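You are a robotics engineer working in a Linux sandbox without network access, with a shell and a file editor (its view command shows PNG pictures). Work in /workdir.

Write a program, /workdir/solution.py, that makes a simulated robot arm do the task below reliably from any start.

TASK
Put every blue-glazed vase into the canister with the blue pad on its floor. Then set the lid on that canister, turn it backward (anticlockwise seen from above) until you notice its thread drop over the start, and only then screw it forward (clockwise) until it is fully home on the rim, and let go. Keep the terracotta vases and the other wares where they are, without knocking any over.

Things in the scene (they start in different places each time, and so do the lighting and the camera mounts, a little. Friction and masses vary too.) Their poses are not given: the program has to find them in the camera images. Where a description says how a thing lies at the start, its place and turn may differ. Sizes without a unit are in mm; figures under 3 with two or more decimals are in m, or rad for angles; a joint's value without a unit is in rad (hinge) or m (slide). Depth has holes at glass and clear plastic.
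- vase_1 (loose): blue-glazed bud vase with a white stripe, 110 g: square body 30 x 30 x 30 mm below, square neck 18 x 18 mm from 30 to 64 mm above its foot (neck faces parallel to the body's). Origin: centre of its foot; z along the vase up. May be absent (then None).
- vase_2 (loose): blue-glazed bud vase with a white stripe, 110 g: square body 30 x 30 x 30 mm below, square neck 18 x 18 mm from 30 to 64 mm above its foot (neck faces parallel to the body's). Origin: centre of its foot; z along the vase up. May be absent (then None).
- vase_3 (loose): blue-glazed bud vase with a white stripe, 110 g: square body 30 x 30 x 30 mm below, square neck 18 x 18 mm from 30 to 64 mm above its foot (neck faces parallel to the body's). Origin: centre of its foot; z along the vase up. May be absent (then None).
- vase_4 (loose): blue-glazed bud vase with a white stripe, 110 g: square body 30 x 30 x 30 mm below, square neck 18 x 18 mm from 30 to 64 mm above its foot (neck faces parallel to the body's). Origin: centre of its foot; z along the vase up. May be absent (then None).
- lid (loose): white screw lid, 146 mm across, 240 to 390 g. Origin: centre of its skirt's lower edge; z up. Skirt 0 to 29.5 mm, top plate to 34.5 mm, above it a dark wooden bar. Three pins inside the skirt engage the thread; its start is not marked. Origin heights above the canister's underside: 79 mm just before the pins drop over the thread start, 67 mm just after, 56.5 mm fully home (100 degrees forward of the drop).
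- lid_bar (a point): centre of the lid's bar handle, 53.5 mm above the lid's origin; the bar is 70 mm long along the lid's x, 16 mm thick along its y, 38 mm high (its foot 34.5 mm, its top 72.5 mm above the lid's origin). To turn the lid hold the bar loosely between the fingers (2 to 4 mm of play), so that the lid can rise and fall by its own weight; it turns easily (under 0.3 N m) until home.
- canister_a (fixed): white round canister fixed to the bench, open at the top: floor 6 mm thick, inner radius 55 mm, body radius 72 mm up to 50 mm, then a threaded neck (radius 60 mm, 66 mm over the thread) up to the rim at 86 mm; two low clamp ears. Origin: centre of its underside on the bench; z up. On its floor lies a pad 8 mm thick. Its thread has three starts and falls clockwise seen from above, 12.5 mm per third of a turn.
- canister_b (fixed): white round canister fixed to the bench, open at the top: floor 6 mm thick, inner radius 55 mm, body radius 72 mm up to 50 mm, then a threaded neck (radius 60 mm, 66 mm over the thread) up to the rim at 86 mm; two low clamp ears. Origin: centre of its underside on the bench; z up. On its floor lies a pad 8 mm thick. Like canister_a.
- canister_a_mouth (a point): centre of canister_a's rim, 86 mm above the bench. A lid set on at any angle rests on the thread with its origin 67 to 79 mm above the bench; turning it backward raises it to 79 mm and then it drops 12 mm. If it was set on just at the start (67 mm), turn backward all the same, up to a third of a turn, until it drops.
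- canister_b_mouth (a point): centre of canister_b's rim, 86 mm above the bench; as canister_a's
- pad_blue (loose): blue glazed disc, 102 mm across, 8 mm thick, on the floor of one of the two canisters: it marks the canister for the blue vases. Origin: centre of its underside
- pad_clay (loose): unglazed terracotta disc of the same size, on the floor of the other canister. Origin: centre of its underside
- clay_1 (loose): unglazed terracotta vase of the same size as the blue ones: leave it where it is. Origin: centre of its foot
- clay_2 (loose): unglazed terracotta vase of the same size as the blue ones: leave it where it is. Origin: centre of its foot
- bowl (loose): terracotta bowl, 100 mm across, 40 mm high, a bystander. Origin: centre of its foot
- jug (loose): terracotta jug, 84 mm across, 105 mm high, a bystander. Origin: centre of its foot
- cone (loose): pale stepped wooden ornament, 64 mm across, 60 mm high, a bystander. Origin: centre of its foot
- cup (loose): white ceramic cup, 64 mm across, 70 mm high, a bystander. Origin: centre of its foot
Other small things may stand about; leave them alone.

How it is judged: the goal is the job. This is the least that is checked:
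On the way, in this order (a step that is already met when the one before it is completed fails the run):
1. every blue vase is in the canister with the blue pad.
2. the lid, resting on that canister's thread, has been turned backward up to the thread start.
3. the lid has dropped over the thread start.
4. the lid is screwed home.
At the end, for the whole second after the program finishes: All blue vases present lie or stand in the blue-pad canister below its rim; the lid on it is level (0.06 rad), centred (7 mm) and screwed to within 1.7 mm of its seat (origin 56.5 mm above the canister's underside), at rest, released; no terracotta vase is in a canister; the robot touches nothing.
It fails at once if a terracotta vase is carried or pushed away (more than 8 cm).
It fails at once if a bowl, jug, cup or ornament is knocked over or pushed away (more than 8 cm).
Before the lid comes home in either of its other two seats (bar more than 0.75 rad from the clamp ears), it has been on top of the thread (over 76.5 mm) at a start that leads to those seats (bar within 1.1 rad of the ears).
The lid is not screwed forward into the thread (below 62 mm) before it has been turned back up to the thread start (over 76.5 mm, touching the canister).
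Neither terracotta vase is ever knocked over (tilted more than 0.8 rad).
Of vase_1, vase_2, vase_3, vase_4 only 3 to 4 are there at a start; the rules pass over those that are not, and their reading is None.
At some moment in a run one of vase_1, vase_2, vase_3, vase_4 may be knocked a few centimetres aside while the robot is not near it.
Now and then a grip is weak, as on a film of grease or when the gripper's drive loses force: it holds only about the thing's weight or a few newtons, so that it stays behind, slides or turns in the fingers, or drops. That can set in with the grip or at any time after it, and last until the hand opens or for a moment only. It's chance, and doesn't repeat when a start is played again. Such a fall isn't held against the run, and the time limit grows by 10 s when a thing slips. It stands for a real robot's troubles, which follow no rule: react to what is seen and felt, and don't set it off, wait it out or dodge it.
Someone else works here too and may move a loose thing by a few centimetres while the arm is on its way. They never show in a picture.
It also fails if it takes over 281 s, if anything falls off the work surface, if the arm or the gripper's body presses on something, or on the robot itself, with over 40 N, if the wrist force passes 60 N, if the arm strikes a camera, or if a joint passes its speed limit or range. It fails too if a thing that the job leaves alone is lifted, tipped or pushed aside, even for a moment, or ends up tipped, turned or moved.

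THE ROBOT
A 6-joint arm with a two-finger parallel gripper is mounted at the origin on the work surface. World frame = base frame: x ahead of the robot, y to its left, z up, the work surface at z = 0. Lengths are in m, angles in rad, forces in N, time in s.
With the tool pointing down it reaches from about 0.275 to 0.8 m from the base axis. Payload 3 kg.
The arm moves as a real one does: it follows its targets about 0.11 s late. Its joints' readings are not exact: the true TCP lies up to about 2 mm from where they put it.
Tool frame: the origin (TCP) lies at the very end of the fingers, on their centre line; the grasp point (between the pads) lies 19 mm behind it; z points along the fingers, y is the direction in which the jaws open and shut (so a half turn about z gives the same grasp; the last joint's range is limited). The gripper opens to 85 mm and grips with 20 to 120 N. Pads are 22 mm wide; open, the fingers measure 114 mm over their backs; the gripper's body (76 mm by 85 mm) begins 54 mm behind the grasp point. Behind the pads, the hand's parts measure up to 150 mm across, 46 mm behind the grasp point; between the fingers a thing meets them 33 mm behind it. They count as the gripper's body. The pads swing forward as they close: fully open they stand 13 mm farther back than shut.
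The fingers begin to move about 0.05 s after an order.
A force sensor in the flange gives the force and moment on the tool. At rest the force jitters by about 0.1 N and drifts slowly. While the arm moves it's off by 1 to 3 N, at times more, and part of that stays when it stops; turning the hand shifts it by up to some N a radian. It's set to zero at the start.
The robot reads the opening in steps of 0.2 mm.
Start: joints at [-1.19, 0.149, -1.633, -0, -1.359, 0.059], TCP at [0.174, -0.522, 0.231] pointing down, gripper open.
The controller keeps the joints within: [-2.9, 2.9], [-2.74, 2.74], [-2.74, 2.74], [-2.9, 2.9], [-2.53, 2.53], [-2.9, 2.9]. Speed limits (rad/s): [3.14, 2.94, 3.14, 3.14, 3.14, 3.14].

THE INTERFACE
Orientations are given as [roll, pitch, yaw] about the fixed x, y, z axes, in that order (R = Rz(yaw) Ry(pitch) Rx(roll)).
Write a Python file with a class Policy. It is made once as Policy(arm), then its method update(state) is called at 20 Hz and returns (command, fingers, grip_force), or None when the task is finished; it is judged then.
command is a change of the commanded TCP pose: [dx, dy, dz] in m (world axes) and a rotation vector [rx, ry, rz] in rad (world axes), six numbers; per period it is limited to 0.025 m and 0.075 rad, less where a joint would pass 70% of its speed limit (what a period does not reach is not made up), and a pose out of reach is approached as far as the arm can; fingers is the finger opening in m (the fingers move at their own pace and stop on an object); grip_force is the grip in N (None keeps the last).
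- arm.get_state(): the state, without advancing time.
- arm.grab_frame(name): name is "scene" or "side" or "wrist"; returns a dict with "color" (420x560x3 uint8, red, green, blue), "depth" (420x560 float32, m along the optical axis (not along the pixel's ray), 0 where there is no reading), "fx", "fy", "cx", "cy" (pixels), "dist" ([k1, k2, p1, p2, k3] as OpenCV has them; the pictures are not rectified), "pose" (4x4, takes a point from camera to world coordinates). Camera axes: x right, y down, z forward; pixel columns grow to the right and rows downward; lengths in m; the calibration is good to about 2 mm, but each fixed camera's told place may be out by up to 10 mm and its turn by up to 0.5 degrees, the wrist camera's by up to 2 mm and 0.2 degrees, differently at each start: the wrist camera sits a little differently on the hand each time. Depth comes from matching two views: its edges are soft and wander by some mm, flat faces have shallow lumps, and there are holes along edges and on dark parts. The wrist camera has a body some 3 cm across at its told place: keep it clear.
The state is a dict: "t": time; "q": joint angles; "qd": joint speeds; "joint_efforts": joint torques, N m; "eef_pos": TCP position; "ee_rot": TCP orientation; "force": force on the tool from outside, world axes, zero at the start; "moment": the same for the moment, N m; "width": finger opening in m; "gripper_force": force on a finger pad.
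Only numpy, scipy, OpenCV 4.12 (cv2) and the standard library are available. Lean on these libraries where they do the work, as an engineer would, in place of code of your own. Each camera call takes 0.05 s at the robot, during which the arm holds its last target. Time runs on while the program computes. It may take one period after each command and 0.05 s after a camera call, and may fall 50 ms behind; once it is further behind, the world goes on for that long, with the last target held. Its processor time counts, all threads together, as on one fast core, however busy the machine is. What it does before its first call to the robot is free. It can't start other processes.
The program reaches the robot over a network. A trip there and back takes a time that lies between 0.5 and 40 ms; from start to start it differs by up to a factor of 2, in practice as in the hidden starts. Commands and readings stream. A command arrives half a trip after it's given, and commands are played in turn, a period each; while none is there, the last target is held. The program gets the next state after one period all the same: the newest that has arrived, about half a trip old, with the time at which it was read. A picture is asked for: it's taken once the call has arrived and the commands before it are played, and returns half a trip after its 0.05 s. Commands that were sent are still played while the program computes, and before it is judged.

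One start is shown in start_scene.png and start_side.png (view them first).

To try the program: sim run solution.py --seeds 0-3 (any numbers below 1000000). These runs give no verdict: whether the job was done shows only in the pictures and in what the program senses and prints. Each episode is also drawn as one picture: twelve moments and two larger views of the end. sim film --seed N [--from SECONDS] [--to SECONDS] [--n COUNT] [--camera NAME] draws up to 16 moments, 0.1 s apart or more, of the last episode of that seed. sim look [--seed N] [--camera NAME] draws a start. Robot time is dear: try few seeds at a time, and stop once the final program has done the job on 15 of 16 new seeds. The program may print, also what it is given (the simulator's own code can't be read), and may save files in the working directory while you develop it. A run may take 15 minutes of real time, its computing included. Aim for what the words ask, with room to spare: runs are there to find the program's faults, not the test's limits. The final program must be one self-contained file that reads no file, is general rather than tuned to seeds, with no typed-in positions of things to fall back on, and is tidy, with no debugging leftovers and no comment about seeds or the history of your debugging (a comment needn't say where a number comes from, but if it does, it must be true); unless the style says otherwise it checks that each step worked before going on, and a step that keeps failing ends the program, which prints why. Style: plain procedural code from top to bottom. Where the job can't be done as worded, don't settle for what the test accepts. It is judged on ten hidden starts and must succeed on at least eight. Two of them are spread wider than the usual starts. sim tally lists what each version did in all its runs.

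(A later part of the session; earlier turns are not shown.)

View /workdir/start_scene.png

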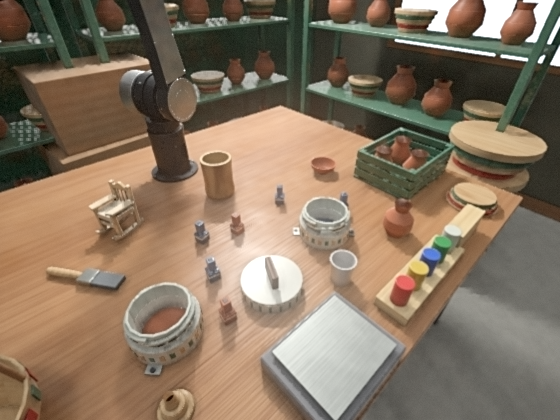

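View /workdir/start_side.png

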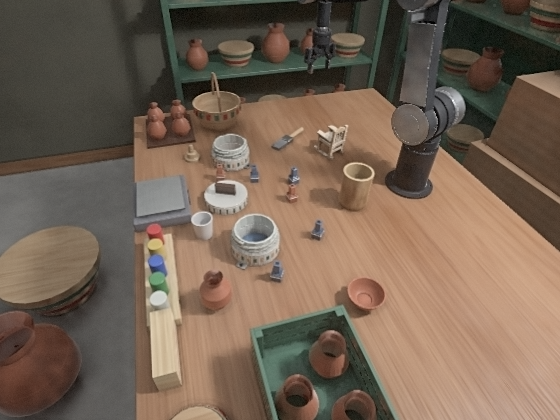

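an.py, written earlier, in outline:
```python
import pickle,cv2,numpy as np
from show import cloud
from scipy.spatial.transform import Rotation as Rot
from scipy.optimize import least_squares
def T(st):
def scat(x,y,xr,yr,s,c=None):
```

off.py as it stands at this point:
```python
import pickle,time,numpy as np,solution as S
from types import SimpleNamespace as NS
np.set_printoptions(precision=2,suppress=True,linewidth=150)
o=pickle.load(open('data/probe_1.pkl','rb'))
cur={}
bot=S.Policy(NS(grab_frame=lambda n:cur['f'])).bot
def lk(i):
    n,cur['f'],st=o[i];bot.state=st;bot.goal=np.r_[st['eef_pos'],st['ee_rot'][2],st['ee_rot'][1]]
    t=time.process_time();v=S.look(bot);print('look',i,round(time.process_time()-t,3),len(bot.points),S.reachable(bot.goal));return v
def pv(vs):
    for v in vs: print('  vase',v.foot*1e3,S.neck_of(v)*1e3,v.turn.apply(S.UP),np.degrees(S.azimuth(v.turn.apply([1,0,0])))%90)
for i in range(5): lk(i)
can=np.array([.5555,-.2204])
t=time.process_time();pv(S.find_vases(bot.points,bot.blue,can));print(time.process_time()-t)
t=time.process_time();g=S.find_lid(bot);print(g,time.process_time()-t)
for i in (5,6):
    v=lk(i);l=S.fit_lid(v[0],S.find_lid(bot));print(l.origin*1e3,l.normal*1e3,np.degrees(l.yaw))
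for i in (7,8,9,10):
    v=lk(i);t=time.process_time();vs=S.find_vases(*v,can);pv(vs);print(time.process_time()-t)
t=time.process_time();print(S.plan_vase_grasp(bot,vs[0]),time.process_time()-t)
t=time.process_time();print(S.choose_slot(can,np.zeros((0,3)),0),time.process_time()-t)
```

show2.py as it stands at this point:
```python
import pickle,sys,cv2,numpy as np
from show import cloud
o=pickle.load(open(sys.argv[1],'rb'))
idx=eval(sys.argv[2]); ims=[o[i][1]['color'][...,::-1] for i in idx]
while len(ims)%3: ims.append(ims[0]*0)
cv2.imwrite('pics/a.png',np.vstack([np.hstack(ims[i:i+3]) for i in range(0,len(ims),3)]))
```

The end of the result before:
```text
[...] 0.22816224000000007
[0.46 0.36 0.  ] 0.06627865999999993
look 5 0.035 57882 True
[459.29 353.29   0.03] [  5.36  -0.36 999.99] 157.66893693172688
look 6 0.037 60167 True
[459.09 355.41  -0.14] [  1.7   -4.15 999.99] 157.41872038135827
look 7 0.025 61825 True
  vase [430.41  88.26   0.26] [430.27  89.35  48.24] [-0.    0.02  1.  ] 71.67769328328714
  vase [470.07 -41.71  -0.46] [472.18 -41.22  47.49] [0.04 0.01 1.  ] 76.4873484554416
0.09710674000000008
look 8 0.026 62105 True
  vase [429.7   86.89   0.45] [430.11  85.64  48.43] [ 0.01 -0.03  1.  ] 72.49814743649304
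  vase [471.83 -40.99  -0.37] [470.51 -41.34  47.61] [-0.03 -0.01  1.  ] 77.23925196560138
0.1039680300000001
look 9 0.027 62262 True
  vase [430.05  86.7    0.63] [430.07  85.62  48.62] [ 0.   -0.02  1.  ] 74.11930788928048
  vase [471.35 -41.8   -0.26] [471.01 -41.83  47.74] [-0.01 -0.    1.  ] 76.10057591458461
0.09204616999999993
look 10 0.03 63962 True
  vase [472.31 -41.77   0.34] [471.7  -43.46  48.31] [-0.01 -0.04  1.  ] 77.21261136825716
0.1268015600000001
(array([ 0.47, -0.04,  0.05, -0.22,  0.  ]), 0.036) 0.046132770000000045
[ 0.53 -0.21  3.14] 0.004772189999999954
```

```bash
cd /workdir; cat > off2.py <<'E'
exec(open('off.py').read().split("for i in range(5)")[0].replace(";print('look',i,round(time.process_time()-t,3),len(bot.points),S.reachable(bot.goal))",""))
from scipy.optimize import least_squares
from scipy.spatial.transform import Rotation as R
import cv2
from an import scat
can=np.array([.5555,-.2204]);ims=[]
for i in (2,3,5,6,7,8,9,10,11,13):
    P,b=lk(i);print(i,bot.goal[2:4],bot.state['qd'])
    for v in S.find_vases(P,b,can):
        Q=P[S.vase_distance(P,v.foot,v.turn)<.004]
        top=Q[Q[:,2]>.061]
        f=least_squares(lambda x:S.vase_distance(Q,x[:3],R.from_euler('z',x[3])),[*v.foot,S.azimuth(v.turn.apply([1,0,0]))],loss='cauchy',f_scale=.001,x_scale=[1,1,1,30]).x
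        r=cv2.minAreaRect((top[:,:2]*1e3).astype(np.float32))
        print('   fit',f[:3]*1e3,round(np.degrees(f[3])%90,1),'top',top.mean(0)*1e3,'rect',np.array([*r[0],*r[1],r[2]]))
        if i in(8,9,7) and len(ims)<4:
            L=(Q-f[:3])@R.from_euler('z',f[3]).as_matrix()*1e3
            ims.append(np.vstack([scat(L[:,0],L[:,2],(-25,25),(-5,70),7),scat(L[:,0],L[:,1],(-25,25),(-25,25),7)]))
    if i in (3,5,6):
        k=(S.radial(P,(.459,.354))<.05)&(P[:,2]>.069);print('  bar',P[k].mean(0)*1e3)
cv2.imwrite('pics/a.png',np.hstack(ims))
E
python3 off2.py
```

View /workdir/pics/a.png

```text
2 [ 0.36 -0.  ] [-0. -0.  0. -0.  0. -0.]
   fit [429.79  88.69   1.15] 74.0 top [432.09  87.58  64.18] rect [430.57  87.97  15.11  17.36  78.79]
   fit [471.93 -41.12   0.39] 79.4 top [473.62 -40.24  63.83] rect [472.92 -40.16  14.44  17.46  82.84]
   fit [643.81 188.2    1.3 ] 52.7 top [644.92 186.06  64.46] rect [643.85 187.36  16.48  18.75  54.07]
   fit [661.86 -96.41  -0.59] 69.0 top [661.02 -95.29  63.15] rect [660.92 -95.1   15.83  15.51  65.6 ]
3 [0.36 0.35] [-0. -0.  0. -0.  0. -0.]
   fit [429.9   86.44   0.11] 74.1 top [432.18  87.14  63.79] rect [431.5   86.56  18.8   15.55  68.86]
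   fit [471.56 -41.81  -0.39] 80.6 top [473.81 -39.13  63.06] rect [473.43 -39.7   19.57  15.37  75.43]
   fit [642.26 189.22  -0.18] 59.7 top [643.93 187.2   63.54] rect [643.95 187.69  17.21  14.    58.6 ]
  bar [460.51 352.19  72.7 ]
5 [0.2 0.5] [-0.02 -0.02 -0.02 -0.    0.01  0.01]
  bar [460.79 353.92  72.13]
6 [ 0.2 -1. ] [ 0.   -0.    0.   -0.01  0.    0.  ]
  bar [459.4  353.96  72.04]
7 [ 0.2 -0. ] [ 0.   -0.   -0.    0.   -0.01 -0.01]
   fit [430.26  89.09   0.31] 71.1 top [431.04  86.9   63.93] rect [430.44  87.    15.97  16.44  72.92]
   fit [470.26 -41.11  -0.49] 76.5 top [472.55 -39.72  63.21] rect [472.33 -40.48  18.15  15.6   76.62]
8 [0.15 0.  ] [ 0.    0.01 -0.   -0.    0.01  0.  ]
   fit [430.03  86.1    0.35] 72.0 top [431.49  86.62  64.  ] rect [430.85  86.81  16.97  18.54  71.96]
   fit [470.89 -41.23  -0.43] 77.5 top [472.41 -40.5   63.31] rect [472.28 -41.22  18.28  16.94  78.45]
9 [0.11 0.  ] [ 0. -0.  0.  0.  0.  0.]
   fit [430.09  86.17   0.45] 73.7 top [431.52  86.23  64.16] rect [430.44  86.52  17.54  18.4   75.74]
   fit [471.15 -41.83  -0.32] 76.4 top [472.72 -39.79  63.38] rect [472.97 -41.79  18.83  17.15  79.33]
10 [ 0.18 -0.  ] [-0.    0.    0.02  0.   -0.01 -0.  ]
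   fit [472.53 -40.08   0.23] 75.4 top [473.35 -42.18  63.92] rect [472.67 -41.96  15.9   17.41  75.95]
11 [0.2 1.9] [-0.  0.  0. -0.  0.  0.]
   fit [663.18 -97.74   0.19] 72.5 top [661.51 -98.18  63.8 ] rect [662.08 -97.86  17.73  18.35  73.5 ]
13 [ 0.2  -1.24] [ 0.  0.  0. -0.  0.  0.]
   fit [662.8  -95.09   1.8 ] 70.8 top [ 665.34 -103.92   64.41] rect [ 666.04 -103.09    7.17    1.64   55.28]
```

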